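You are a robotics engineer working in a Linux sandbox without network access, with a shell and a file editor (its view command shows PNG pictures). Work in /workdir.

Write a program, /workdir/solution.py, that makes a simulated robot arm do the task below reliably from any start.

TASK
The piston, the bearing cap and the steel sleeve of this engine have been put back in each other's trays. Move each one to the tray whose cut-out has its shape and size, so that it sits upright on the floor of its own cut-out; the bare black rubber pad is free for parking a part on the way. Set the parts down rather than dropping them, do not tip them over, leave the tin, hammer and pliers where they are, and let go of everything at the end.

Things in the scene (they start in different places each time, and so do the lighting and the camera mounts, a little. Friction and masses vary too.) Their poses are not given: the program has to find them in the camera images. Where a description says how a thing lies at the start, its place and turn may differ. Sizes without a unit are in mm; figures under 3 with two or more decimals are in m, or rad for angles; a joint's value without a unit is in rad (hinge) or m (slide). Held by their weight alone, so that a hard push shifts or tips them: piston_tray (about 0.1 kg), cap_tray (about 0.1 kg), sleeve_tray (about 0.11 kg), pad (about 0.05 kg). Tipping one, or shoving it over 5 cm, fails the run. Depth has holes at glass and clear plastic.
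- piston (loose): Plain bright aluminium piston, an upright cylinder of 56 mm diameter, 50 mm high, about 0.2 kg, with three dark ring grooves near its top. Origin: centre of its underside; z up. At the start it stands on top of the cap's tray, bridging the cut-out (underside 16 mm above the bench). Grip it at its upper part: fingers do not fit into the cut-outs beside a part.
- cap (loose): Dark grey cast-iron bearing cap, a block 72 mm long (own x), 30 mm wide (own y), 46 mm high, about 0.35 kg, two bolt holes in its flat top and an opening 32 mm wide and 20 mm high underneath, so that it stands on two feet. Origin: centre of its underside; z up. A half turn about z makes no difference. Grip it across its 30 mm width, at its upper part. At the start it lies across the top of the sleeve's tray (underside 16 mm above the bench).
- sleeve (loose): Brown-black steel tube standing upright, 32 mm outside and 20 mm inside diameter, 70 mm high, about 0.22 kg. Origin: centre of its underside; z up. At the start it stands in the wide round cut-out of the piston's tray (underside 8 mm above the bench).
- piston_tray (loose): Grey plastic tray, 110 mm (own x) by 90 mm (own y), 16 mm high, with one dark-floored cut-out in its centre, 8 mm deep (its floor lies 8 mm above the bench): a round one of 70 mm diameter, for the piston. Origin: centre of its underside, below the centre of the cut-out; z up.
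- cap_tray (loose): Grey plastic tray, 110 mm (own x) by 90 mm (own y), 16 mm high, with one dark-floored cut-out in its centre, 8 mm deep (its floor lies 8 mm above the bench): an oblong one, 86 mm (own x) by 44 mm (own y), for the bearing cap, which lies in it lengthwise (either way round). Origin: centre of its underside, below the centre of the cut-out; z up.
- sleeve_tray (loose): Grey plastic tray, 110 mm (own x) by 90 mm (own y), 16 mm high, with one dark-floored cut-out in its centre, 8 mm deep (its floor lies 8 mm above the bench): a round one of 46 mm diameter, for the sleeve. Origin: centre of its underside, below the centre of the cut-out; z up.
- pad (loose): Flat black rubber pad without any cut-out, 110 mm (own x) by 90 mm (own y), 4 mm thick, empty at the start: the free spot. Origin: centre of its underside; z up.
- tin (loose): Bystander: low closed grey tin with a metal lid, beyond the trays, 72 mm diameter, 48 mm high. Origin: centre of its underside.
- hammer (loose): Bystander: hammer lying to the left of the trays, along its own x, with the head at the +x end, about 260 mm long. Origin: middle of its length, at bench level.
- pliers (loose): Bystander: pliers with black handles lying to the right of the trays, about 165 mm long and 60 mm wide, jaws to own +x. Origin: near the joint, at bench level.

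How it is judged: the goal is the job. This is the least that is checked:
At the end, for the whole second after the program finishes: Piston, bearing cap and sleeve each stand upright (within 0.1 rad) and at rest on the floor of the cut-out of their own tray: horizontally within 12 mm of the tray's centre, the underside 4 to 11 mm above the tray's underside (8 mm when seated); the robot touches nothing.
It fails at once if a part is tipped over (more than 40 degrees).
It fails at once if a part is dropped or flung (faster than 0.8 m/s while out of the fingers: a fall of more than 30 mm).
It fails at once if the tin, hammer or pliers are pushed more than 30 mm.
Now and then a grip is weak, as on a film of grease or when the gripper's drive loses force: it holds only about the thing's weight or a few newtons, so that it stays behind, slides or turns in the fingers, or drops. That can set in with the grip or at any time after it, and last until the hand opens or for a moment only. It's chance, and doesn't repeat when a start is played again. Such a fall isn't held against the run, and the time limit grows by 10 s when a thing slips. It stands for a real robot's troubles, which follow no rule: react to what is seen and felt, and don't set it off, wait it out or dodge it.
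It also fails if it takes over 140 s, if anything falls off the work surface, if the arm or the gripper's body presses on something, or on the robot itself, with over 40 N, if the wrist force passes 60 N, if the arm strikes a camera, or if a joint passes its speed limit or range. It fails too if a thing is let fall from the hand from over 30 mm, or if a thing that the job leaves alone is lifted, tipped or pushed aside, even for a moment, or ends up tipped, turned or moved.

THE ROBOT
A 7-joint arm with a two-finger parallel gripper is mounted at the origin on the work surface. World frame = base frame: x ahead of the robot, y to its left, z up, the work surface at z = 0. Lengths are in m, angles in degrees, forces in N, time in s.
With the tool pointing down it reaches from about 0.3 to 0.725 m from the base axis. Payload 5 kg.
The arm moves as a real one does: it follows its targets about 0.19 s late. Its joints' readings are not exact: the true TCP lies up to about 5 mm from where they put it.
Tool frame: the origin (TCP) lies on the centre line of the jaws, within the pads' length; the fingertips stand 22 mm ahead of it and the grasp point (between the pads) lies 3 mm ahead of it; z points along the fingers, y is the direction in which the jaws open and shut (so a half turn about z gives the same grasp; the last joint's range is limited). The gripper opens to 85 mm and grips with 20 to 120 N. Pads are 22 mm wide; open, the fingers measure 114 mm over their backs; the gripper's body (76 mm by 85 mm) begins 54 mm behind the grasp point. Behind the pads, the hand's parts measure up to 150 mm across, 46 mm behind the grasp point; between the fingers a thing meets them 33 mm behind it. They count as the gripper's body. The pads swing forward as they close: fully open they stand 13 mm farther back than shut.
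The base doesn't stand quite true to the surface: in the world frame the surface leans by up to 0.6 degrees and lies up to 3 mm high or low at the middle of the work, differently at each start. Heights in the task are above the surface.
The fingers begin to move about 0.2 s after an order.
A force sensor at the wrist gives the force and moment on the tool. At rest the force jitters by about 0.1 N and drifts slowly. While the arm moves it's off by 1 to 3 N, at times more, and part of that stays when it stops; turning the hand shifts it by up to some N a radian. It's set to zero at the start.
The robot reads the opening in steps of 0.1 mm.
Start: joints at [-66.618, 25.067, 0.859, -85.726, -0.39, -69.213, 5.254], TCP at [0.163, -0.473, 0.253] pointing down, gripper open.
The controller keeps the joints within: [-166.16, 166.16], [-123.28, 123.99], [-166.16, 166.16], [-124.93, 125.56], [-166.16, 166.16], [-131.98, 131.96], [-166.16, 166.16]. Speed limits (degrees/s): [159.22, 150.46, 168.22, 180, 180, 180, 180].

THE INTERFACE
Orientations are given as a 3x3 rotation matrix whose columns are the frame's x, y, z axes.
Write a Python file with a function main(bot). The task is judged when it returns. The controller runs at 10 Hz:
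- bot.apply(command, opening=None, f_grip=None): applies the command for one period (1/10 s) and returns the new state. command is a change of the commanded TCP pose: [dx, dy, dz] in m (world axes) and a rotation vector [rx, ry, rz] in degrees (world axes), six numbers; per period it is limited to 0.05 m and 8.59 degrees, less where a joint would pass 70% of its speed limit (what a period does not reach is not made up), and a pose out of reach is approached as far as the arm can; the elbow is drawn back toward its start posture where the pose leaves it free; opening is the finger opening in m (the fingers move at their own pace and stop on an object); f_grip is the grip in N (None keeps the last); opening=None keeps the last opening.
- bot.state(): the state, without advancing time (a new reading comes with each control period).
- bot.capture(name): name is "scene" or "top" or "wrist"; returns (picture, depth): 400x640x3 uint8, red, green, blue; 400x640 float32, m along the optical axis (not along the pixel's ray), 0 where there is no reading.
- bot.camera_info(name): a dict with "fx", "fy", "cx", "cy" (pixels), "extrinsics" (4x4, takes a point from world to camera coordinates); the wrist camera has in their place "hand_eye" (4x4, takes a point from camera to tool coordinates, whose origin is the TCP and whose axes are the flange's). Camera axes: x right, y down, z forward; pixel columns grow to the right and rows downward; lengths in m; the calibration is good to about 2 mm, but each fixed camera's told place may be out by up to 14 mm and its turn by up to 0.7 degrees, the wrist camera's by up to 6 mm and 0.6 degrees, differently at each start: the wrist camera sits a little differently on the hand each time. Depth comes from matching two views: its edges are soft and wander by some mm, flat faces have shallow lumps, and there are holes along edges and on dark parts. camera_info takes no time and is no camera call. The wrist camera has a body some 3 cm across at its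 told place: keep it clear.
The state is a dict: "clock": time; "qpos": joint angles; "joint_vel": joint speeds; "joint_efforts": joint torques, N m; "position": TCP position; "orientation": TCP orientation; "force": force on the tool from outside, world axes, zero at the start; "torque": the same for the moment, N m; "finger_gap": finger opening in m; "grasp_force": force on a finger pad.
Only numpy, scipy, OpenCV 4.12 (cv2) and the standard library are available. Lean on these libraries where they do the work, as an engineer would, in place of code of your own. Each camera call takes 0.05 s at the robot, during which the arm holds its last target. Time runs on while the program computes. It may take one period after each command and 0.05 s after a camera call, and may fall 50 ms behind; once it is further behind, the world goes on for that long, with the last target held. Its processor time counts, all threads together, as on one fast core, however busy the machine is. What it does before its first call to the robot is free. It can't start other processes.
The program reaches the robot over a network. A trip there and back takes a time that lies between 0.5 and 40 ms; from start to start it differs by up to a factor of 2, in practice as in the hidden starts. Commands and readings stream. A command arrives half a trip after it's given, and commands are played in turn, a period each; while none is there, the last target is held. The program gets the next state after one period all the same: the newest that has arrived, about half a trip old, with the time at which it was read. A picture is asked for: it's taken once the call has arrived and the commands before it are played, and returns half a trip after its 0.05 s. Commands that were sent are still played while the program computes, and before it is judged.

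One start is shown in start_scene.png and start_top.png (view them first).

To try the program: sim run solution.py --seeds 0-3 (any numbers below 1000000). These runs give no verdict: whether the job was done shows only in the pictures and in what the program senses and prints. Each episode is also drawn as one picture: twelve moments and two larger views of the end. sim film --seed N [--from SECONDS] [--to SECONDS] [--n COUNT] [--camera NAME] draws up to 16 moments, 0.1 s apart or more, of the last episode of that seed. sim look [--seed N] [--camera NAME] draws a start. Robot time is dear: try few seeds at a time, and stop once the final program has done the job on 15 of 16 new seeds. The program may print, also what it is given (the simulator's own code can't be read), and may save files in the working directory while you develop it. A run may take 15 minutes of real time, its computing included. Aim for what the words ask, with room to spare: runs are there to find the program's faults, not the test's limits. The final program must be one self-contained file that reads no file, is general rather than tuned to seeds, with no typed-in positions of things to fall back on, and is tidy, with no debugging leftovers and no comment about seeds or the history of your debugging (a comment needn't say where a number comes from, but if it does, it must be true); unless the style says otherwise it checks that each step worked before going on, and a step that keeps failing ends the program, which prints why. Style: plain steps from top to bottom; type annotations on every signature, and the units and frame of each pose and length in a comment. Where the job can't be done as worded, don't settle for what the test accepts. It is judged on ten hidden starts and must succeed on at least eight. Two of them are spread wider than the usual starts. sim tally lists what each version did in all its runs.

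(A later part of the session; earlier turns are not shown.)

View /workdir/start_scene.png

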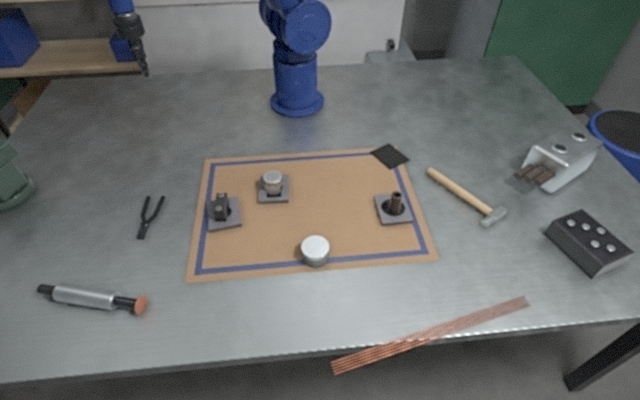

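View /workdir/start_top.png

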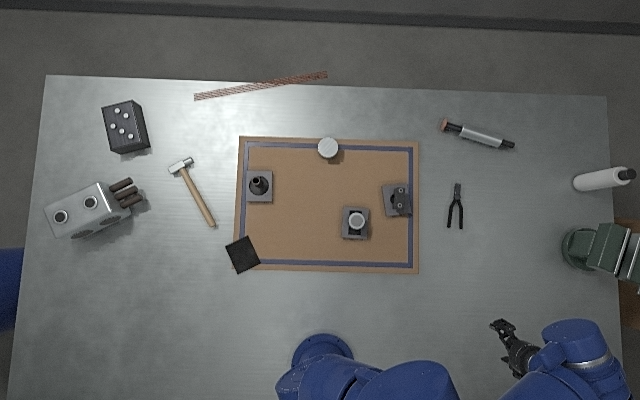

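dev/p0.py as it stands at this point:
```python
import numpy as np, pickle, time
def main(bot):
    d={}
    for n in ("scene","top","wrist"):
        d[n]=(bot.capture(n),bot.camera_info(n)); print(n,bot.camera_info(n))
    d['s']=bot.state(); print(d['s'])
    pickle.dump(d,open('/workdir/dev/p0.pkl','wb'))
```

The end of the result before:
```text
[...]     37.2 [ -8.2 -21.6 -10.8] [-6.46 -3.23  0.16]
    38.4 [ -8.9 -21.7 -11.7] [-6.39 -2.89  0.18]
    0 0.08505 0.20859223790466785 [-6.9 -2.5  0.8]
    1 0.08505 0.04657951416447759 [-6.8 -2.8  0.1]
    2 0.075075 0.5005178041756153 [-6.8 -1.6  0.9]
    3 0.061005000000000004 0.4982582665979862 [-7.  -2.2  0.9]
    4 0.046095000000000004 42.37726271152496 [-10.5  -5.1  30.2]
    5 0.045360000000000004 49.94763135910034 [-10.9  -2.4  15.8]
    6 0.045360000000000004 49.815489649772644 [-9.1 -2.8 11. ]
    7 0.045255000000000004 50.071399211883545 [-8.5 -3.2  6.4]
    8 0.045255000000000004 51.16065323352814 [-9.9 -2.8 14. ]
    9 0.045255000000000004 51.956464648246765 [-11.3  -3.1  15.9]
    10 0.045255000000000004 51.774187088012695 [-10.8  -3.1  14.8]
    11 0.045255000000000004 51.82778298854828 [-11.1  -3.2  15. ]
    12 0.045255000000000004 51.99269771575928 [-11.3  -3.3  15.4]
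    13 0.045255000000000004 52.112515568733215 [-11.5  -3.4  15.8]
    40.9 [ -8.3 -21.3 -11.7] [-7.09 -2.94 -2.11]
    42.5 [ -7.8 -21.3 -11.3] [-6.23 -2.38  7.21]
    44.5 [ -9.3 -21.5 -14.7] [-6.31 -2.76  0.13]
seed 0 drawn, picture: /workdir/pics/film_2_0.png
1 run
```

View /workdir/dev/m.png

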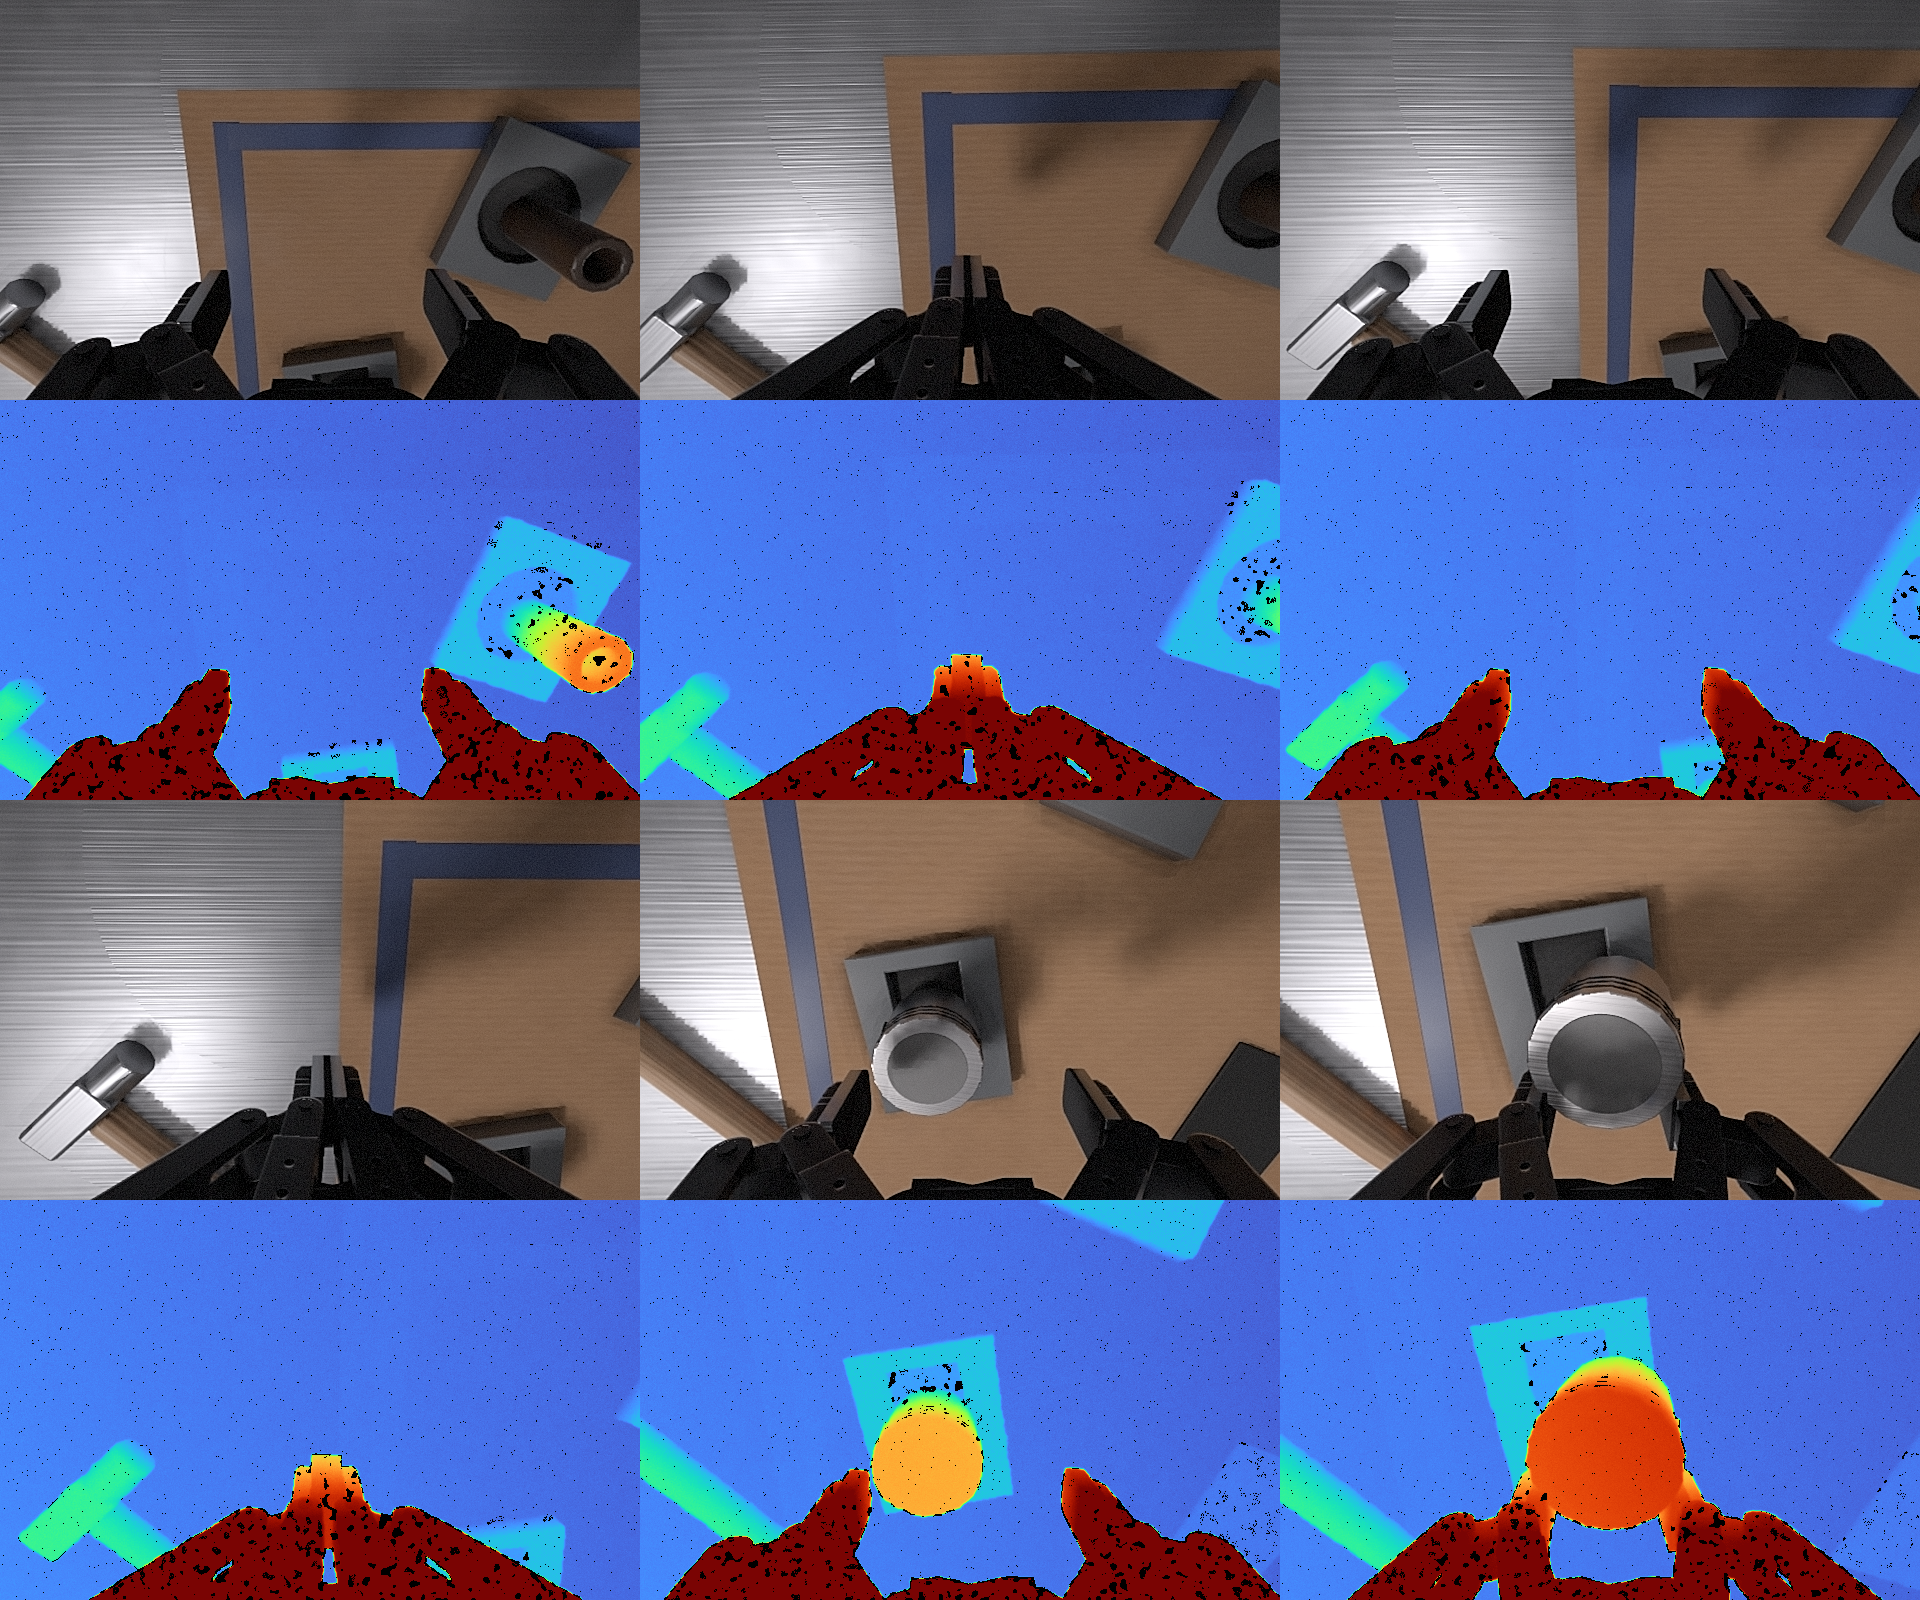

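```bash
cd /workdir; cat > dev/v2.py <<'E'
import pickle,numpy as np,cv2,sys
rec,log=pickle.load(open('dev/p1.pkl','rb'))
out=[]
for tag,(rgb,z),c,s in rec[1:]:
    if tag not in ('capheld','start'): continue
    v,u=np.mgrid[:400,:640]
    P=np.stack([(u-c['cx'])/c['fx']*z,(v-c['cy'])/c['fy']*z,z],-1)
    H=c['hand_eye'];W=(P@H[:3,:3].T+H[:3,3])[z>0]*1e3
    W=W[(W[:,2]>-20)&(W[:,2]<35)&(abs(W[:,1])<59)&(abs(W[:,0])<30)]
    row=[]
    for a,b in((1,2),(0,2),(1,0)):
        im=np.full((480,720,3),255,'u1')
        for g in range(-60,61,10):
            cv2.line(im,(360+g*6,0),(360+g*6,480),(0,0,255) if g==0 else (220,)*3);cv2.line(im,(0,240+g*6),(720,240+g*6),(0,0,255) if g==0 else (220,)*3)
        im[(240+W[:,b]*6).astype(int),(360+W[:,a]*6).astype(int)]=0
        row.append(im)
    out.append(np.hstack(row))
cv2.imwrite('dev/m.png',np.vstack(out))
for s,c in log[20:75]: print(round(s['clock'],2),((s['position']-c)*1e3).round(1),s['force'].round(1),abs(s['joint_vel']).max().round(1))
E
python3 dev/v2.py
```

View /workdir/dev/m.png

```text
2.23 [-35.3 -46.3  10.8] [-3.9 -0.9  1. ] 30.5
2.33 [-38.3 -45.9  10.1] [-3.3  1.8  1. ] 29.7
2.42 [-39.6 -46.1   9.5] [-3.5 -0.  -1.6] 28.7
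2.52 [-38.9 -46.5   9.7] [-5.9 -1.1 -0.3] 27.8
2.62 [-37.6 -46.6   9.9] [-3.6 -1.1 -0. ] 26.5
2.73 [-35.3 -46.3  10. ] [-2.3  0.8 -2.3] 25.2
2.83 [-35.  -45.7  10.2] [-4.9  0.4  0.1] 23.6
2.92 [-34.4 -44.8  10.2] [-2.7 -1.3 -0.3] 25.3
3.02 [-33.7 -43.8  10.3] [-5.3 -3.1  2.9] 28.3
3.12 [-32.8 -42.6  10.3] [-5.  -0.7 -0.4] 30.8
3.23 [-31.9 -41.1  10.3] [-5.5 -3.3  0.2] 33.1
3.33 [-30.7 -39.4  10.3] [-3.6 -3.5 -0.7] 35.4
3.42 [-29.4 -37.6  10.2] [-6.7 -1.6  1.2] 37.4
3.52 [-28.  -35.5  10.2] [-4.7 -1.8 -1.2] 39.1
3.62 [-26.3 -33.3  10.1] [-6.9 -2.4 -2.2] 40.6
3.73 [-24.6 -30.9  10. ] [-7.5 -2.2  0.3] 42.2
3.83 [-22.6 -28.2   9.8] [-4.2 -2.6  0.3] 43.5
3.92 [-20.6 -25.4   9.7] [-6.7 -1.9 -0.8] 44.5
4.03 [-18.3 -22.4   9.5] [-7.1 -1.3  0.2] 45.4
4.12 [-15.9 -19.2   9.2] [-6.3 -4.2 -0.7] 46.0
4.22 [-13.4 -15.8   9. ] [-6.2 -3.9  0.5] 46.3
4.33 [-10.7 -12.3   8.6] [-7.2 -2.6  0.2] 45.9
4.42 [-7.9 -8.5  8.2] [-7.6 -2.9 -0.4] 44.3
4.53 [-4.9 -4.4  7.6] [-6.1 -2.  -0.6] 40.4
4.62 [-2.  -0.   6.6] [-6.  -3.4 -0.1] 32.2
4.72 [0.1 4.  5.3] [-6.4 -2.9 -0. ] 18.4
4.83 [0.1 4.9 4.3] [-6.7 -2.8 -0.5] 6.8
4.92 [0.  3.2 3.6] [-6.5 -3.1  0.1] 2.4
5.03 [-0.2  2.3  3. ] [-6.7 -3.1 -0.2] 1.3
5.12 [-0.4  2.5  2.3] [-7.4 -3.1 -0.3] 1.3
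5.29 [-0.6  2.3  6.2] [-6.5 -3.3 -0.2] 1.1
5.39 [-0.2  0.6 18.3] [-6.5 -2.6  0.4] 2.4
5.49 [ 0.8  2.8 27.1] [-6.9 -3.2  1.5] 19.9
5.59 [-0.2  2.4 27.5] [-7.8 -2.1  1. ] 21.9
5.69 [-0.3  0.1 19.8] [-6.1 -2.9  1.5] 18.8
5.79 [-0.5 -0.6  8.8] [-6.4 -4.2  0.3] 12.5
5.89 [-0.6 -0.9  2.5] [-6.8 -3.8  0.2] 4.8
5.99 [ 0.2 -1.7  0.9] [-6.2 -2.7  0.1] 2.9
6.09 [ 0.5 -2.5  0.8] [-6.5 -2.6 -0.1] 2.7
6.19 [ 0.5 -3.3  0.7] [-6.7 -3.2 -0. ] 2.5
6.36 [ 0.8 -6.7 -0.7] [-6.9 -3.2 -0.1] 1.8
6.46 [  4.7 -16.   -0.8] [-6.7 -3.5 -0.4] 3.1
6.56 [  8.4 -24.3  -0.5] [-8.  -5.  -0.1] 8.4
6.66 [  8.9 -25.2  -0.5] [-4.7 -3.5 -0.1] 11.9
6.76 [  5.5 -16.3  -0.4] [-6.9 -3.4  0.3] 11.9
6.86 [ 1.7 -4.4  0.6] [-6.2 -2.8  1. ] 7.6
6.96 [0.2 1.2 1.5] [-7.2 -2.6  0.3] 2.4
7.06 [0.4 1.  1.3] [-6.8 -3.3  0.2] 1.9
7.16 [0.6 0.  0.6] [-6.5 -2.3  0.6] 1.6
7.26 [ 0.8 -0.6  0.3] [-6.7 -2.7 -0.2] 1.1
7.36 [ 1.1 -1.   3.3] [-6.4 -2.9  0.1] 1.3
7.46 [ 0.9 -1.4 10.2] [-6.7 -2.5  0.1] 2.1
7.56 [ 1.7 -1.  18. ] [-6.2 -2.4  0.4] 9.3
7.66 [ 2.4 -0.3 20.9] [-7.1 -3.3  0.3] 10.8
7.76 [ 0.8 -0.6 17.6] [-7.2 -2.4  0.8] 11.5
```

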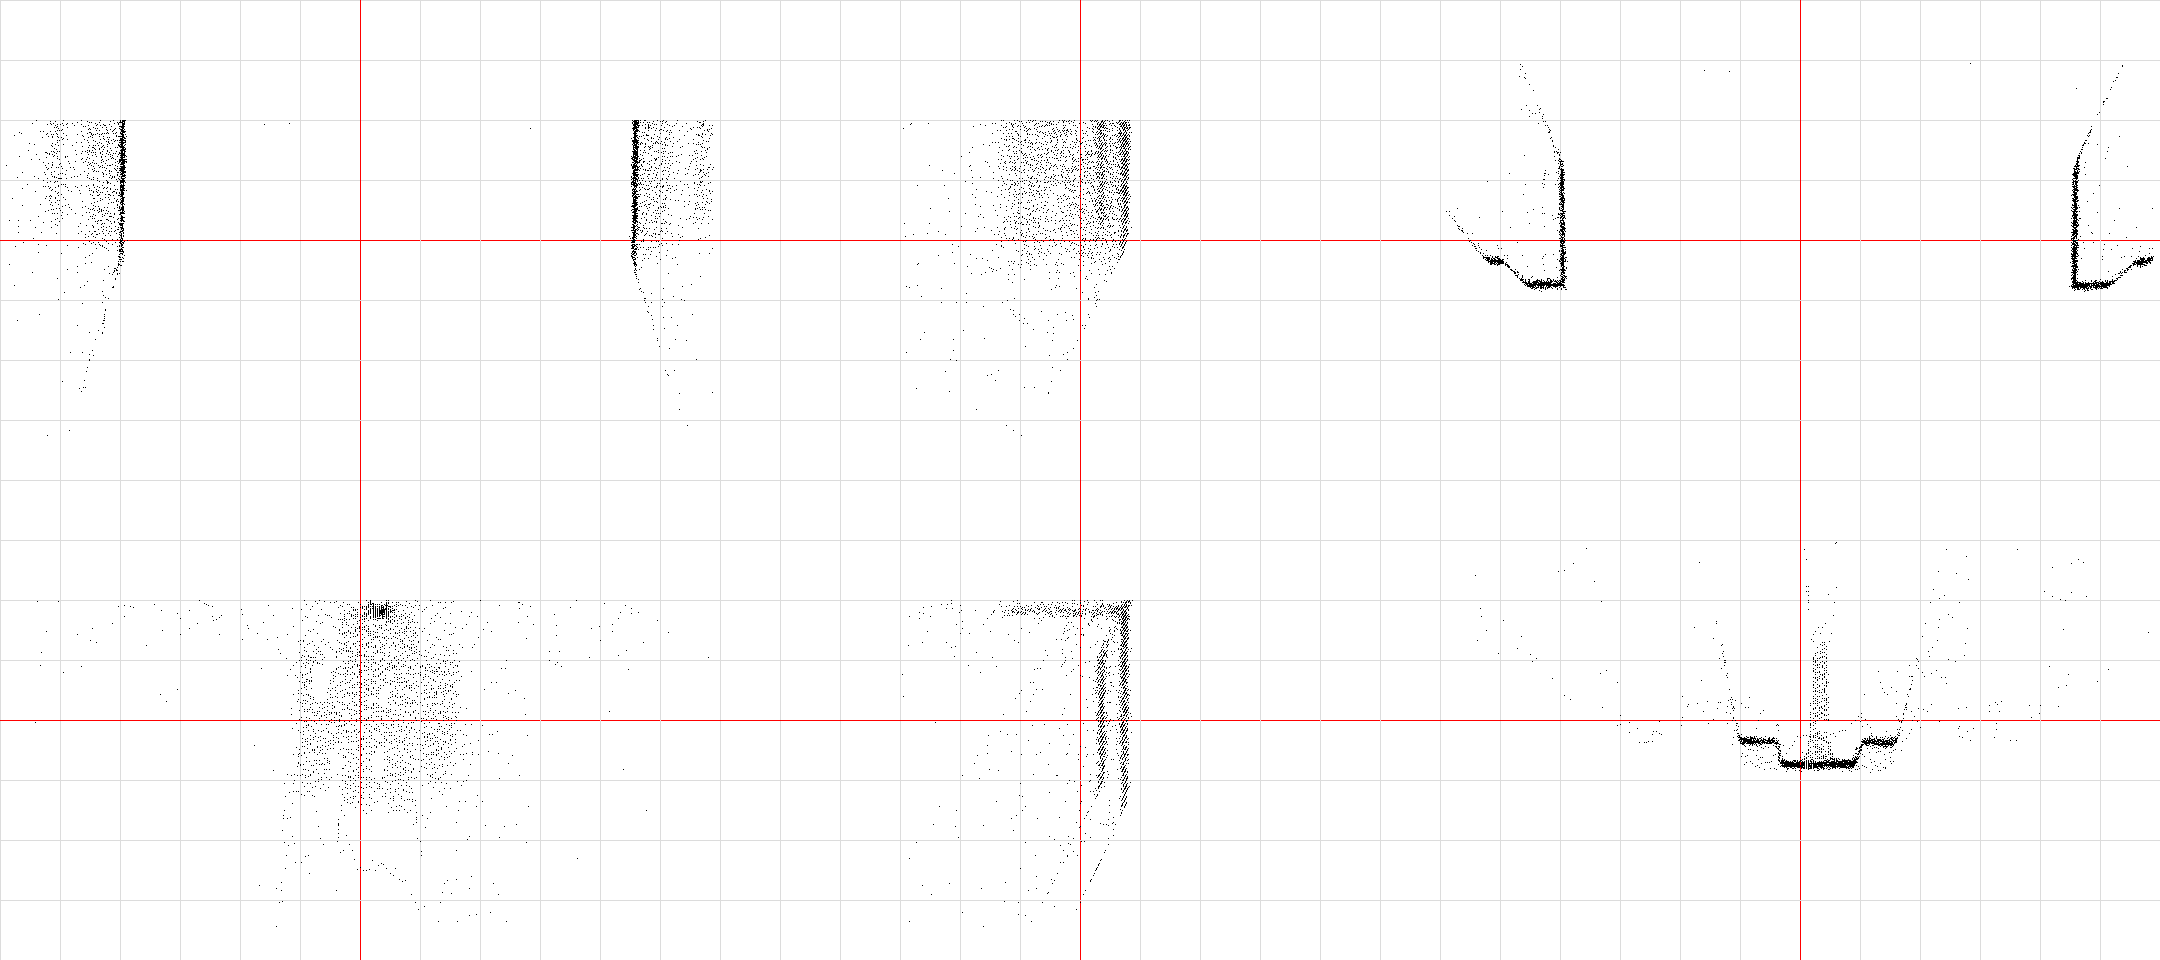

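```bash
cd /workdir; cat > solution.py <<'E'
"""Put the piston, the bearing cap and the sleeve back into their own trays.

The piston is parked on the pad, which frees the trays one after the other. The top camera
finds things roughly, the wrist camera measures them, and parts are set down by touch.

Lengths are in m, angles in degrees, forces in N. A pose is a 4x4 matrix. Poses and points are
in the world frame unless a comment names another; a "height" is measured from the bench.
A part's frame has its origin at the centre of its underside, z up and x along its length.
"""
from typing import Any, Iterator, NamedTuple, Optional

import cv2
import numpy as np
from scipy import ndimage
from scipy.spatial import cKDTree
from scipy.spatial.transform import Rotation

Array = np.ndarray
Size = tuple[float, float]  # length and width, m


class Part(NamedTuple):
    name: str
    size: Size         # m, along own x and y
    height: float      # m, along own z
    cutout: Size       # m, of the cut-out it belongs in
    grip_depth: float  # m, from its top down to the TCP


PISTON = Part("piston", (0.056, 0.056), 0.050, (0.070, 0.070), 0.014)
CAP = Part("cap", (0.072, 0.030), 0.046, (0.086, 0.044), 0.009)
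SLEEVE = Part("sleeve", (0.032, 0.032), 0.070, (0.046, 0.046), 0.014)

TRAY_SIZE = (0.110, 0.090)  # m, of the trays and of the pad
TRAY_HEIGHT = 0.016         # m
FLOOR_HEIGHT = 0.008        # m, of a cut-out's floor
PAD_HEIGHT = 0.004          # m

OPEN = 0.085                # m, between the fingers
FINGER_EDGE = 0.011         # m, tool x of the finger pads' side that faces the camera
FINGER_TIP = 0.008          # m, tool z up to which the open fingers show in a depth image
GRIP = 50.0                 # N
REACH = (0.30, 0.72)        # m, from the base axis

LOOK_HEIGHT = 0.130         # m, of the TCP while it looks or travels empty
LOOK_BACK = 0.025           # m, along tool -x, so that the fingers hide less
LOWEST_GRIP = 0.042         # m, TCP height that keeps the fingertips above a tray
CARRY_HEIGHT = 0.026        # m, of a carried part's underside: just clear of the trays
HIGH_CARRY_HEIGHT = 0.100   # m, the same where no way leads round the tall things
CLEARANCE = 0.065           # m, horizontally from the TCP to a tall thing

TRAVEL_SPEED = 0.40         # m/s, with the hand empty
CARRY_SPEED = 0.18          # m/s
APPROACH_SPEED = 0.08       # m/s
TURN_SPEED = 70.0           # degrees/s
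PERIOD = 0.1                # s
ATTEMPTS = 5


class StepFailed(Exception):
    """A step's check did not pass; the message says why."""


# ---------------------------------------------------------------- geometry

def make_pose(position: Any, yaw: float = 0.0, roll: float = 0.0) -> Array:
    """Pose at position (m), rolled about x and then turned about z (degrees)."""
    pose = np.eye(4)
    pose[:3, :3] = Rotation.from_euler("xz", [roll, yaw], degrees=True).as_matrix()
    pose[:3, 3] = position
    return pose


def raised(pose: Array, rise: float) -> Array:
    """The pose moved up by rise (m, world z)."""
    return make_pose([0.0, 0.0, rise]) @ pose


def yaw_of(pose: Array) -> float:
    """Heading of the pose's x axis, degrees from world x."""
    return float(np.degrees(np.arctan2(pose[1, 0], pose[0, 0])))


def tilt_of(pose: Array) -> float:
    """Lean of the pose's z axis from the z axis of the frame it is given in, degrees."""
    return float(np.degrees(np.arccos(min(1.0, abs(pose[2, 2])))))


def half_turn(yaw: float) -> float:
    """The yaw, or the yaw turned by 180 degrees, whichever lies within 90 degrees of zero."""
    return (yaw + 90.0) % 180.0 - 90.0


def above_plane(points: Array, plane: Array) -> Array:
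    """How far (m, along z) points lie above the plane (a, b, c): z = a x + b y + c."""
    return points[..., 2] - points[..., 0] * plane[0] - points[..., 1] * plane[1] - plane[2]


def fit_plane(points: Array, tolerance: float) -> Array:
    """The roughly level plane (a, b, c) that most points (m) lie within tolerance (m) of."""
    if len(points) < 50:
        raise StepFailed("too few depth readings")
    points = points[::len(points) // 1500 + 1].astype(float)
    rows = np.c_[points[:, :2], np.ones(len(points))]
    triples = np.random.default_rng(0).integers(len(points), size=(150, 3))
    planes = (np.linalg.pinv(rows[triples]) @ points[triples, 2:])[..., 0]
    support = (np.abs(planes @ rows.T - points[:, 2]) < tolerance).sum(axis=1)
    plane = planes[np.argmax(support * (np.hypot(planes[:, 0], planes[:, 1]) < 0.6))]
    for _ in range(2):
        near = np.abs(above_plane(points, plane)) < tolerance
        plane = np.linalg.lstsq(rows[near], points[near, 2], rcond=None)[0]
    return plane


def pose_below_top(part: Part, centre: Array, plane: Array, yaw: float) -> Array:
    """Pose of a part whose top lies in the plane around centre (x, y in m), in their frame."""
    pose = make_pose([*centre, plane @ [*centre, 1.0]], yaw)
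    if np.hypot(plane[0], plane[1]) > np.radians(4.0):  # a smaller lean may be depth noise
        lean = Rotation.align_vectors([[-plane[0], -plane[1], 1.0]], [[0.0, 0.0, 1.0]])[0]
        pose[:3, :3] = lean.as_matrix() @ pose[:3, :3]
    return pose @ make_pose([0.0, 0.0, -part.height])


class Box(NamedTuple):
    centre: Array  # x, y in m
    size: Size
    yaw: float     # degrees, of the long side

    def misfit(self, size: Size) -> float:
        """The larger of the differences in length and width, m."""
        return float(np.abs(np.subtract(self.size, size)).max())


def fit_box(points: Array) -> Box:
    """The smallest rectangle round points (m), seen from above."""
    centre, (a, b), angle = cv2.minAreaRect((points[:, :2] * 1000).astype(np.float32))
    return Box(np.array(centre) / 1000, (max(a, b) / 1000, min(a, b) / 1000),
               half_turn(angle if a >= b else angle + 90.0))


# ---------------------------------------------------------------- seeing

class View(NamedTuple):
    points: Array      # per pixel: x, y, z in m
    height: Array      # per pixel, m
    brightness: Array  # per pixel, 0 to 255
    reachable: Array   # per pixel: lies in or just around the arm's reach
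    bench: Array       # plane (a, b, c)

    def pose_at(self, box: Box, height: float) -> Array:
        """Level pose of the box at a height (m)."""
        return make_pose([*box.centre, self.bench @ [*box.centre, 1.0] + height], box.yaw)


def unproject(depth: Array, info: dict, camera_pose: Array) -> Array:
    """A point (m) per pixel, in the frame that camera_pose is given in."""
    across = ((np.arange(depth.shape[1]) - info["cx"]) / info["fx"]).astype(np.float32)
    down = ((np.arange(depth.shape[0]) - info["cy"]) / info["fy"]).astype(np.float32)
    return cv2.transform(cv2.merge([depth * across, depth * down[:, None], depth]), camera_pose[:3])


def make_view(picture: Array, depth: Array, info: dict, camera_pose: Array) -> View:
    """Fill the holes in the depth (m), take it to the world frame and find the bench in it."""
    nearest = ndimage.distance_transform_edt(depth == 0, return_distances=False, return_indices=True)
    points = unproject(cv2.medianBlur(depth[tuple(nearest)], 3), info, camera_pose)
    radius = np.hypot(points[..., 0], points[..., 1])  # m, from the base axis
    reachable = (radius > REACH[0] - 0.1) & (radius < REACH[1] + 0.1) & (points[..., 0] > 0.0)
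    bench = fit_plane(points[reachable & (np.abs(points[..., 2]) < 0.04)], 0.0025)
    return View(points, above_plane(points, bench), picture.max(axis=2), reachable, bench)


def opened(mask: Array, width: int) -> Array:
    """The mask without whatever is narrower than width (pixels)."""
    return cv2.morphologyEx(mask.astype(np.uint8), cv2.MORPH_OPEN, np.ones((width, width), np.uint8))


def blobs(mask: Array, least: int) -> Iterator[Array]:
    """The mask's connected pieces of at least so many pixels."""
    count, labels, stats, _ = cv2.connectedComponentsWithStats(mask.astype(np.uint8))
    return (labels == i for i in range(1, count) if stats[i, cv2.CC_STAT_AREA] >= least)


def outlines(view: View, mask: Array) -> list[Array]:
    """Points (m) along each outer and inner border of the mask."""
    contours = cv2.findContours(mask, cv2.RETR_LIST, cv2.CHAIN_APPROX_NONE)[0]
    return [view.points[c[:, 0, 1], c[:, 0, 0]] for c in contours if len(c) > 50]


def spot_part(view: View, part: Part) -> Array:
    """Rough place (x, y in m) of a part that stands on a tray, from the top camera."""
    boxes = []
    for blob in blobs(view.reachable & (view.height > 0.040), 25):
        underside = np.percentile(view.height[blob], 85) - part.height  # height, m
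        if -0.002 < underside < TRAY_HEIGHT + 0.008:
            boxes.append(fit_box(view.points[blob]))
    box = min(boxes, key=lambda b: b.misfit(part.size), default=None)
    if box is None or box.misfit(part.size) > 0.016:
        raise StepFailed(f"the top camera does not show the {part.name}")
    return box.centre


def find_part(view: View, part: Part) -> Optional[Array]:
    """Pose of a standing or leaning part, from the shape of its top in a wrist view."""
    tall = (view.height > part.height - 0.010) & (view.height < part.height + TRAY_HEIGHT + 0.012)
    for blob in blobs(opened(tall, 5), 600):
        upper = blob & (view.height > np.percentile(view.height[blob], 98) - 0.012)
        plane = fit_plane(view.points[upper], 0.001)
        top = opened(blob & (np.abs(above_plane(view.points, plane)) < 0.003), 3) > 0
        if top.sum() > 300:
            box = fit_box(view.points[top])
            if box.misfit(part.size) < 0.006:
                return pose_below_top(part, box.centre, plane, box.yaw)
    return None


def find_pad(view: View) -> Optional[Array]:
    """Pose of the pad's top: the flat dark patch that best makes a rectangle of its size."""
    flat = view.reachable & (np.abs(view.height) < 0.011)
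    brightness = cv2.medianBlur(view.brightness, 3)
    best, least_misfit = None, 0.014  # m
    for level in range(15, 120, 6):
        for outline in outlines(view, opened(flat & (brightness < level), 5)):
            box = fit_box(outline)
            filled = cv2.contourArea(outline[:, :2].copy()) > 0.85 * box.size[0] * box.size[1]
            if filled and box.misfit(TRAY_SIZE) < least_misfit:
                inside = np.hypot(*(view.points[..., i] - box.centre[i] for i in (0, 1))) < 0.040
                if flat[inside].mean() > 0.8:
                    best, least_misfit = box, box.misfit(TRAY_SIZE)
    return None if best is None else view.pose_at(best, PAD_HEIGHT)


def find_cutout(view: View, part: Part, near: Array) -> Optional[Array]:
    """Pose of the floor of the part's cut-out, close to near (x, y in m), in a wrist view.

    Where something hides the cut-out's rim, the tray's outline stands in for it.
    """
    tray_top = opened(np.abs(view.height - TRAY_HEIGHT) < 0.0035, 5)
    boxes = [fit_box(outline) for outline in outlines(view, tray_top)]
    for size in (part.cutout, TRAY_SIZE):
        for box in boxes:
            if box.misfit(size) < 0.006 and np.linalg.norm(box.centre - near) < 0.060:
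                return view.pose_at(box, FLOOR_HEIGHT)
    return None


# ---------------------------------------------------------------- the arm

class Arm:
    """Smooth motion and the wrist camera, on top of the robot's interface."""

    def __init__(self, bot: Any) -> None:
        self.bot = bot
        self.target = self.pose()                      # commanded TCP pose
        self.camera = bot.camera_info("wrist")
        self.hand_eye = np.array(self.camera["hand_eye"])  # camera pose, tool frame

    def pose(self) -> Array:
        """Measured TCP pose."""
        state = self.bot.state()
        pose = make_pose(state["position"])
        pose[:3, :3] = state["orientation"]
        return pose

    def upward_force(self) -> float:
        """Force on the tool along world z, N."""
        return float(self.bot.state()["force"][2])

    def step(self, pose: Array) -> None:
        """Command a TCP pose close to the last one, for one period."""
        turn = Rotation.from_matrix(pose[:3, :3] @ self.target[:3, :3].T).as_rotvec(degrees=True)
        self.bot.apply(np.r_[pose[:3, 3] - self.target[:3, 3], turn])
        self.target = pose

    def wait(self, periods: int) -> None:
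        for _ in range(periods):
            self.step(self.target)

    def path(self, goal: Array, speed: float, via: Any = ()) -> Iterator[Array]:
        """A TCP pose per period, through the points via (m) to goal, at up to speed (m/s)."""
        start = self.target
        points = np.array([start[:3, 3], *via, goal[:3, 3]])
        along = np.r_[0.0, np.cumsum(np.linalg.norm(np.diff(points, axis=0), axis=1))]  # m
        turn = Rotation.from_matrix(goal[:3, :3] @ start[:3, :3].T).as_rotvec(degrees=True)
        cruise = int(max(along[-1] / speed, np.linalg.norm(turn) / TURN_SPEED) / PERIOD) + 1
        pace = np.convolve(np.ones(cruise), np.ones(min(cruise + 1, 5)))
        for share in np.cumsum(pace) / pace.sum():
            pose = make_pose([np.interp(share * along[-1], along, axis) for axis in points.T])
            pose[:3, :3] = Rotation.from_rotvec(share * turn, degrees=True).as_matrix() @ start[:3, :3]
            yield pose

    def settle(self) -> None:
        """Wait until the arm rests on its target."""
        for _ in range(15):
            self.wait(1)
            error = np.linalg.norm(self.pose()[:3, 3] - self.target[:3, 3])  # m
            if error < 0.0015 and np.abs(self.bot.state()["joint_vel"]).max() < 1.5:
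                return
        if error > 0.005:  # the controller drops what it cannot reach
            self.target = self.pose()

    def move(self, goal: Array, speed: float) -> None:
        """Move the TCP straight to the pose goal at up to speed (m/s) and come to rest."""
        for pose in self.path(goal, speed):
            self.step(pose)
        self.settle()

    def fingers(self, opening: float, force: float = GRIP) -> None:
        """Order an opening (m) and a grip (N), and wait until the fingers have stopped."""
        self.bot.apply(np.zeros(6), opening, force)
        self.wait(2)
        for _ in range(15):
            gap = self.bot.state()["finger_gap"]  # m
            self.wait(1)
            if abs(self.bot.state()["finger_gap"] - gap) < 0.0005:
                return

    def view(self) -> View:
        """What the wrist camera sees; the arm must be at rest."""
        picture, depth = self.bot.capture("wrist")
        return make_view(picture, depth, self.camera, self.pose() @ self.hand_eye)

    def points_in_hand(self) -> Array:
        """The points (m, tool frame) that the wrist camera sees at and between the finger pads."""
        depth = self.bot.capture("wrist")[1]
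        points = unproject(depth, self.camera, self.hand_eye)
        return points[cv2.inRange(points, (-0.055, -0.060, -0.024), (0.055, 0.060, 0.024)) > 0]


# ---------------------------------------------------------------- the steps

class Layout(NamedTuple):
    """Where things were last seen, as x, y in m."""
    parts: dict[Part, Array]
    trays: dict[Part, Array]  # by the part that belongs in the tray
    pad: Array
    bystanders: Array         # points on the tall things other than the parts
    uneven: Array             # points on everything that is not bare bench


def calibrate_wrist_camera(arm: Arm) -> None:
    """Shift the wrist camera's told place so that it sees the open fingers where they are."""
    points = arm.points_in_hand()  # m, tool frame
    x, y, z = points.T
    pads = (np.abs(x) < 0.020) & (z < 0.0)
    if min((pads & (y < 0)).sum(), (pads & (y > 0)).sum()) < 200:
        raise StepFailed("the wrist camera does not show the fingers")
    left, right = np.percentile(y[pads & (y < 0)], 80), np.percentile(y[pads & (y > 0)], 20)
    behind_face = np.maximum(left - y, y - right)  # m, into a pad from its gripping face
    edge = np.median(x[pads & (behind_face > 0.0015) & (behind_face < 0.0045)])
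    tip = np.percentile(z[np.abs(behind_face) < 0.0007], 99.5)
    shift = np.array([FINGER_EDGE - edge, -(left + right) / 2, FINGER_TIP - tip])  # m, tool frame
    arm.hand_eye[:3, 3] += np.clip(shift, -0.008, 0.008)


def survey(bot: Any) -> Layout:
    """Find everything with the top camera. Each tray is known by the part that it starts with."""
    info = bot.camera_info("top")
    view = make_view(*bot.capture("top"), info, np.linalg.inv(info["extrinsics"]))
    parts = {part: spot_part(view, part) for part in (PISTON, CAP, SLEEVE)}
    trays = {CAP: parts[PISTON], SLEEVE: parts[CAP], PISTON: parts[SLEEVE]}
    pad = find_pad(view)
    if pad is None:
        raise StepFailed("the top camera does not show the pad")
    below_arm = view.reachable & ~ndimage.binary_dilation(view.height > LOOK_HEIGHT, iterations=3)
    places, height = view.points[below_arm][:, :2], view.height[below_arm]  # m
    off_parts = cKDTree(list(parts.values())).query(places)[0] > 0.055
    on_pad = (np.abs((places - pad[:2, 3]) @ pad[:2, :2]) < np.divide(TRAY_SIZE, 2)).all(axis=1)
    return Layout(parts, trays, pad[:2, 3], places[off_parts & (height > 0.022)],
                  places[on_pad | (height > 0.008)])


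def look(arm: Arm, place: Array, yaw: float) -> Iterator[View]:
    """Wrist views of a place (x, y in m) with the hand at yaw: each from a new standpoint."""
    for back, aside, rise in ((0.0, 0.0, 0.0), (0.02, 0.03, 0.02), (-0.01, -0.03, 0.06)):  # m
        pose = make_pose([*place, LOOK_HEIGHT + rise], yaw, 180.0) @ make_pose([-LOOK_BACK - back, aside, 0.0])
        radius = np.linalg.norm(pose[:2, 3])  # m, from the base axis
        pose[:2, 3] *= np.clip(radius, *REACH) / radius
        arm.move(pose, TRAVEL_SPEED)
        yield arm.view()


def measure_part(arm: Arm, layout: Layout, part: Part, yaw: float) -> tuple[Array, float]:
    """The part's pose and the height (m) of its underside."""
    for view in look(arm, layout.parts[part], yaw):
        pose = find_part(view, part)
        if pose is not None:
            layout.parts[part] = pose[:2, 3]
            return pose, float(above_plane(pose[:3, 3], view.bench))
    raise StepFailed(f"the {part.name} is not seen standing where it should be")


def measure_seat(arm: Arm, layout: Layout, part: Part, on_pad: bool, yaw: float) -> Array:
    """The pose that the part is to get, on the pad or in its cut-out."""
    for view in look(arm, layout.pad if on_pad else layout.trays[part], yaw):
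        seat = find_pad(view) if on_pad else find_cutout(view, part, layout.trays[part])
        if seat is not None:
            return seat
    raise StepFailed(f"the place for the {part.name} is not seen")


def measure_hold(arm: Arm, part: Part) -> Array:
    """Pose (tool frame) of the part in the fingers, from its top face and its near edge."""
    if abs(arm.bot.state()["finger_gap"] - part.size[1]) > 0.005:
        raise StepFailed(f"the {part.name} is not in the fingers")
    points = arm.points_in_hand() * [1.0, -1.0, -1.0]  # m, tool frame rolled so that z is up
    points = points[np.abs(points[:, 1]) < part.size[1] / 2 - 0.003]
    if len(points) < 500:
        raise StepFailed(f"the {part.name} has slid out of the fingers")
    plane = fit_plane(points, 0.001)
    top = points[np.abs(above_plane(points, plane)) < 0.003]
    edge = np.percentile(top[:, 0], 99.7)  # m
    centre = np.array([edge - part.size[0] / 2 / np.hypot(1.0, plane[0]), 0.0])
    plane[1] = 0.0  # the finger pads keep the part from leaning toward them
    return make_pose([0.0, 0.0, 0.0], roll=180.0) @ pose_below_top(part, centre, plane, 0.0)


def plan_route(layout: Layout, part: Part, start: Array, end: Array) -> tuple[Array, float]:
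    """Points (x, y in m) of a curve from start to end, and the height (m) to carry the part at.

    The curve leads round the tall things and over bare bench where it can, so that the part can
    be carried low and be set down at once if it slips.
    """
    others = [place for other, place in layout.parts.items() if other != part]
    ring = 0.040 * np.array([[np.cos(a), np.sin(a)] for a in np.radians(range(0, 360, 20))])  # m
    tall = cKDTree(np.vstack([layout.bystanders, *(place + ring for place in others)]))
    t = np.linspace(0.0, 1.0, 41)[1:-1, None]
    across = np.array([start[1] - end[1], end[0] - start[0]]) / max(np.linalg.norm(end - start), 0.1)
    bends = np.linspace(-0.30, 0.30, 13)  # m, sideways shifts of a Bezier curve's control points
    routes = np.array([start + t * (end - start) + 3 * t * (1 - t) * ((1 - t) * a + t * b) * across
                       for a in bends for b in bends])
    length = np.linalg.norm(np.diff(routes, axis=1), axis=2).sum(axis=1)  # m
    radius = np.linalg.norm(routes, axis=2)  # m, from the base axis
    end_radii = np.linalg.norm([start, end], axis=1)
    beyond = (radius.min(axis=1) < min(REACH[0], *end_radii) - 0.005) | (radius.max(axis=1) > max(REACH[1], *end_radii))
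    blocked = tall.query(routes)[0].min(axis=1) < min(CLEARANCE, tall.query([start, end])[0].min() - 0.003)
    over_things = (cKDTree(layout.uneven).query(routes)[0] < part.size[0] / 2 + 0.015).mean(axis=1)
    best = np.argmin(length * (1 + 3 * over_things) + 10 * blocked + 100 * beyond)
    return routes[best], HIGH_CARRY_HEIGHT if blocked[best] else CARRY_HEIGHT


def grasp(arm: Arm, part: Part, pose: Array, underside: float) -> None:
    """Close the fingers on the part, which has this pose and its underside at this height (m)."""
    level = max(part.height - part.grip_depth, LOWEST_GRIP - underside)  # m, of the TCP, part frame
    grip = pose @ make_pose([0.0, 0.0, level], roll=180.0)
    arm.move(grip @ make_pose([0.0, 0.0, -0.040]), TRAVEL_SPEED / 2)
    free = arm.upward_force()
    for waypoint in arm.path(grip, APPROACH_SPEED):
        arm.step(waypoint)
        if arm.upward_force() - free > 10.0:
            arm.step(raised(arm.pose(), 0.005))
            raise StepFailed(f"the fingers met something on the way down to the {part.name}")
    arm.settle()
    arm.fingers(0.0)


def slid(hold: Array, earlier: Array) -> bool:
    """Whether the part has moved between two of its poses in the tool frame."""
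    return bool(np.linalg.norm(hold[:3, 3] - earlier[:3, 3]) > 0.004)


def lift(arm: Arm, part: Part, level: float) -> Array:
    """Raise the part's underside to level (m, world z); return its pose in the tool frame."""
    before = measure_hold(arm, part)
    arm.move(raised(arm.target, level - (arm.target @ before)[2, 3]), APPROACH_SPEED)
    hold = measure_hold(arm, part)
    if slid(hold, before):
        raise StepFailed(f"the {part.name} slid in the fingers as it was lifted")
    return hold


def carry(arm: Arm, part: Part, hold: Array, route: Array, goal: Array) -> None:
    """Carry the part (pose hold, tool frame) along route (x, y in m) to the pose goal."""
    hand_goal = goal @ np.linalg.inv(hold)
    via = np.c_[route, np.linspace(arm.target[2, 3], hand_goal[2, 3], len(route))]
    for count, pose in enumerate(arm.path(hand_goal, CARRY_SPEED, via[1:-1])):
        arm.step(pose)
        if count % 2 == 1 and slid(measure_hold(arm, part), hold):
            raise StepFailed(f"the {part.name} slid in the fingers on the way")
    arm.settle()


def lower(arm: Arm, drop: float) -> None:
    """Lower the held part until it stands, which is expected after drop (m)."""
    free = arm.upward_force()
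    expected = arm.target[2, 3] - drop  # m, world z of the TCP
    while arm.upward_force() - free < 3.0:
        left = arm.target[2, 3] - expected  # m
        if left < -0.006:
            return
        arm.step(raised(arm.target, -np.clip(0.3 * (left - 0.001), 0.0005, 0.003)))
    arm.step(raised(arm.target, arm.pose()[2, 3] - arm.target[2, 3]))


def release(arm: Arm) -> None:
    """Open the fingers and rise straight up."""
    arm.fingers(OPEN)
    for pose in arm.path(raised(arm.target, max(LOOK_HEIGHT - arm.target[2, 3], 0.0)), TRAVEL_SPEED / 2):
        arm.step(pose)


def transfer(arm: Arm, layout: Layout, part: Part, on_pad: bool) -> None:
    """Move the part to the pad or into its cut-out, and see that it stands there."""
    seat_height = PAD_HEIGHT if on_pad else FLOOR_HEIGHT
    way = (layout.pad if on_pad else layout.trays[part]) - layout.parts[part]  # m
    is_round = part.size[0] == part.size[1]
    yaw = half_turn(np.degrees(np.arctan2(way[1], way[0])) + 90.0) if is_round else 0.0
    for _ in range(ATTEMPTS):
        try:
            seat = measure_seat(arm, layout, part, on_pad, yaw)
            pose, underside = measure_part(arm, layout, part, yaw)
            if is_round:
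                pose, seat = (p @ make_pose([0.0, 0.0, 0.0], yaw - yaw_of(p)) for p in (pose, seat))
            route, height = plan_route(layout, part, pose[:2, 3], seat[:2, 3])
            grasp(arm, part, pose, underside)
            hold = lift(arm, part, pose[2, 3] - underside + height)
            carry(arm, part, hold, route, raised(seat, height - seat_height))
            lower(arm, height - seat_height)
            release(arm)
            layout.parts[part] = seat[:2, 3]
            pose, underside = measure_part(arm, layout, part, yaw_of(arm.target))
            if (np.linalg.norm(pose[:2, 3] - seat[:2, 3]) < 0.010 and tilt_of(pose) < 4.0
                    and abs(underside - seat_height) < 0.003):
                return
            raise StepFailed(f"the {part.name} is not seated")
        except StepFailed as failure:
            print(f"Trying again: {failure}.")
            layout.parts[part] = arm.pose()[:2, 3]
            release(arm)
    raise StepFailed(f"the {part.name} could not be moved in {ATTEMPTS} attempts")


def main(bot: Any) -> None:
    arm = Arm(bot)
    try:
        calibrate_wrist_camera(arm)
        layout = survey(bot)
        transfer(arm, layout, PISTON, on_pad=True)
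        transfer(arm, layout, CAP, on_pad=False)
        transfer(arm, layout, SLEEVE, on_pad=False)
        transfer(arm, layout, PISTON, on_pad=False)
    except StepFailed as failure:
        print(f"Stopped: {failure}.")
        return
    print("Done: each part was seen seated in its own tray.")
E
cat > dev/tail.py <<'E'

import pickle as _pk, time as _t
_main = main
def _f(v):
    if isinstance(v,np.ndarray) and v.shape==(4,4): return f"{(v[:3,3]*1e3).round(1)} yaw {yaw_of(v):.1f} tilt {tilt_of(v):.1f}"
    if isinstance(v,Layout): return str({k.name:(p*1e3).round() for k,p in v.parts.items()})+str((v.pad*1e3).round())
    if isinstance(v,tuple): return ' | '.join(_f(x) for x in v)
    if isinstance(v,np.ndarray): return str(v.shape)
    if isinstance(v,float): return f"{v*1e3:.1f}"
    return str(v)
class _B:
    def __init__(s,b): s.b=b;s.log=[];s.caps=[];s.ph=[''];s.holds=[]
    def apply(s,*a,**k):
        r=s.b.apply(*a,**k);s.log.append(('/'.join(s.ph),r,a));return r
    def state(s): return s.b.state()
    def camera_info(s,n): return s.b.camera_info(n)
    def capture(s,n):
        r=s.b.capture(n);s.caps.append(('/'.join(s.ph),n,r,s.b.state()));return r
def main(bot):
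    b=_B(bot);G=globals();arms=[]
    def wrap(n,show):
        f=G[n]
        def g(*a,**k):
            b.ph.append(n);i=len(b.log)
            try:
                r=f(*a,**k)
                if n=='calibrate_wrist_camera': arms.append(a[0]);print('cal',((a[0].hand_eye-bot.camera_info('wrist')['hand_eye'])[:3,3]*1e3).round(1))
                if n=='measure_hold': b.holds.append((b.state()['clock'],r))
                if show:
                    F=[l[1]['force'][2] for l in b.log[i:]] or [0]
                    print(f"{b.state()['clock']:.1f} {n} {_f(r) if r is not None else _f(arms[0].pose())} Fmax {max(F):.1f}")
                return r
            finally: b.ph.pop()
        G[n]=g
    for n in 'survey measure_part measure_seat lift lower grasp'.split(): wrap(n,True)
    for n in 'calibrate_wrist_camera measure_hold carry release plan_route'.split(): wrap(n,False)
    try: _main(b)
    finally:
        name='/workdir/dev/rec_%d.pkl'%(bot.camera_info('top')['extrinsics'][0,3]*1e7%1e5)
        print(name)
        caps=[c for c in b.caps if 'measure_hold' not in c[0]]+[c for c in b.caps if 'measure_hold' in c[0]][::6]
        _pk.dump(dict(log=b.log,caps=caps,holds=b.holds,he=arms[0].hand_eye,info={n:bot.camera_info(n) for n in('top','wrist')}),open(name,'wb'))
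E
cat > dev/run.sh <<'E'
cd /workdir; cat solution.py dev/tail.py > dev/traced.py; sim run dev/traced.py --seeds $1
E
python3 -c "import scipy,sys;print(scipy.__version__,sys.version)"; df -h /workdir | tail -1
python3 - <<'E'
import pickle,solution as S,numpy as np,time
d=pickle.load(open('dev/p0.pkl','rb'))
class B:
    def state(s):return d['s']
    def capture(s,n):return d[n][0]
    def camera_info(s,n):return d[n][1]
a=S.Arm(B());S.calibrate_wrist_camera(a);print(a.hand_eye-d['wrist'][1]['hand_eye'])
t=time.time();L=S.survey(B());print(time.time()-t,L.parts,L.pad,L.bystanders.shape,L.uneven.shape)
t=time.time();print(S.plan_route(L,S.CAP,L.parts[S.CAP],L.trays[S.CAP])[1],time.time()-t)
rec,log=pickle.load(open('dev/p1.pkl','rb'))
for tag,im,c,s in rec[2:]:
    d['s']=s;d['wrist']=(im,c);t=time.time();v=a.view()
    print(tag,v.bench.round(4),[(p.name,(r[:3,3]*1e3).round(1),S.tilt_of(r)) for p in(S.PISTON,S.CAP,S.SLEEVE) if (r:=S.find_part(v,p)) is not None],S.find_cutout(v,S.CAP,L.trays[S.CAP]) is not None,round(time.time()-t,2))
E
```

```text
1.16.1 3.13.15 (main, Aug  5 2026, 12:25:43) [GCC 15.3.0]
/dev/vda        252G  1.7G   80G   2% /
[[ 0.          0.          0.          0.00361033]
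 [ 0.          0.          0.         -0.00309107]
 [ 0.          0.          0.          0.00302239]
 [ 0.          0.          0.          0.        ]]
Traceback (most recent call last):
  File "<stdin>", line 8, in <module>
  File "/workdir/solution.py", line 359, in survey
    parts = {part: spot_part(view, part) for part in (PISTON, CAP, SLEEVE)}
                   ~~~~~~~~~^^^^^^^^^^^^
  File "/workdir/solution.py", line 198, in spot_part
    raise StepFailed(f"the top camera does not show the {part.name}")
solution.StepFailed: the top camera does not show the sleeve
```

```bash
cd /workdir; python3 - <<'E'
import pickle,solution as S,numpy as np,time
d=pickle.load(open('dev/p0.pkl','rb'))
i=d['top'][1];v=S.make_view(*d['top'][0],i,np.linalg.inv(i['extrinsics']))
print(v.bench)
for b in S.blobs(v.reachable&(v.height>.04),10): print(b.sum(),np.percentile(v.height[b],[50,85,100]).round(4),S.fit_box(v.points[b]))
print((v.height[149:164,293:308]*1e3).astype(int))
E
```

```text
[-0.00239688  0.00772878  0.01048106]
111 [0.0447 0.0459 0.0475] Box(centre=array([ 0.80369562, -0.05244386]), size=(0.055884994506835935, 0.02756734848022461), yaw=88.82679748535156)
90 [0.0618 0.066  0.0696] Box(centre=array([0.71832568, 0.09557437]), size=(0.03401861190795898, 0.032279972076416016), yaw=-0.7464065551757812)
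203 [0.0586 0.0609 0.0622] Box(centre=array([ 0.58901611, -0.22463036]), size=(0.07203152465820313, 0.035879547119140626), yaw=-13.827644348144531)
243 [0.0643 0.0659 0.0692] Box(centre=array([0.55519373, 0.22160213]), size=(0.058904579162597656, 0.05430520248413086), yaw=45.66667556762695)
9261 [0.626  0.649  0.6726] Box(centre=array([ 0.18305708, -0.52462317]), size=(0.5053109130859375, 0.20130192565917968), yaw=69.9012680053711)
4280 [0.6862 0.7357 0.7641] Box(centre=array([ 0.11956465, -0.17292627]), size=(0.3541408081054688, 0.16546768188476563), yaw=40.65248489379883)
[[12 12 13 13 13 12 11 14  9 10 10 10 12 14 16]
 [12 12 12 12 20 21 21 21 21 10 10 10 11 11 14]
 [14 14 18 34 53 53 53 54 54 54 55 19 11 11 11]
 [13 15 33 61 67 67 62 62 65 66 55 55 19  9  9]
 [13 15 61 67 67 66 62 62 65 65 64 54 19 10  8]
 [12 15 62 63 63 51 50 52 54 64 64 59 31 11  8]
 [11 15 62 62 51 47 34 43 52 61 61 58 39 14  8]
 [11 18 57 57 50 38 34 38 43 64 64 58 39 13 10]
 [ 9 18 40 57 62 47 38 42 63 69 65 58 32 12 11]
 [ 7  9 30 55 64 61 61 67 69 69 64 48 26 12  8]
 [ 9  9 15 50 63 66 66 66 67 64 52 39 19 12  5]
 [ 8 10 10 28 49 64 64 62 60 52 40 29 14 10  6]
 [ 8  8  9 15 34 49 49 48 42 40 29 18  9  9  7]
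 [ 9  9 10 14 15 34 34 31 31 24 18 10  9  8  8]
 [11  9  9 10 13 14 17 17 17 15 10  9  9  8  8]]
```

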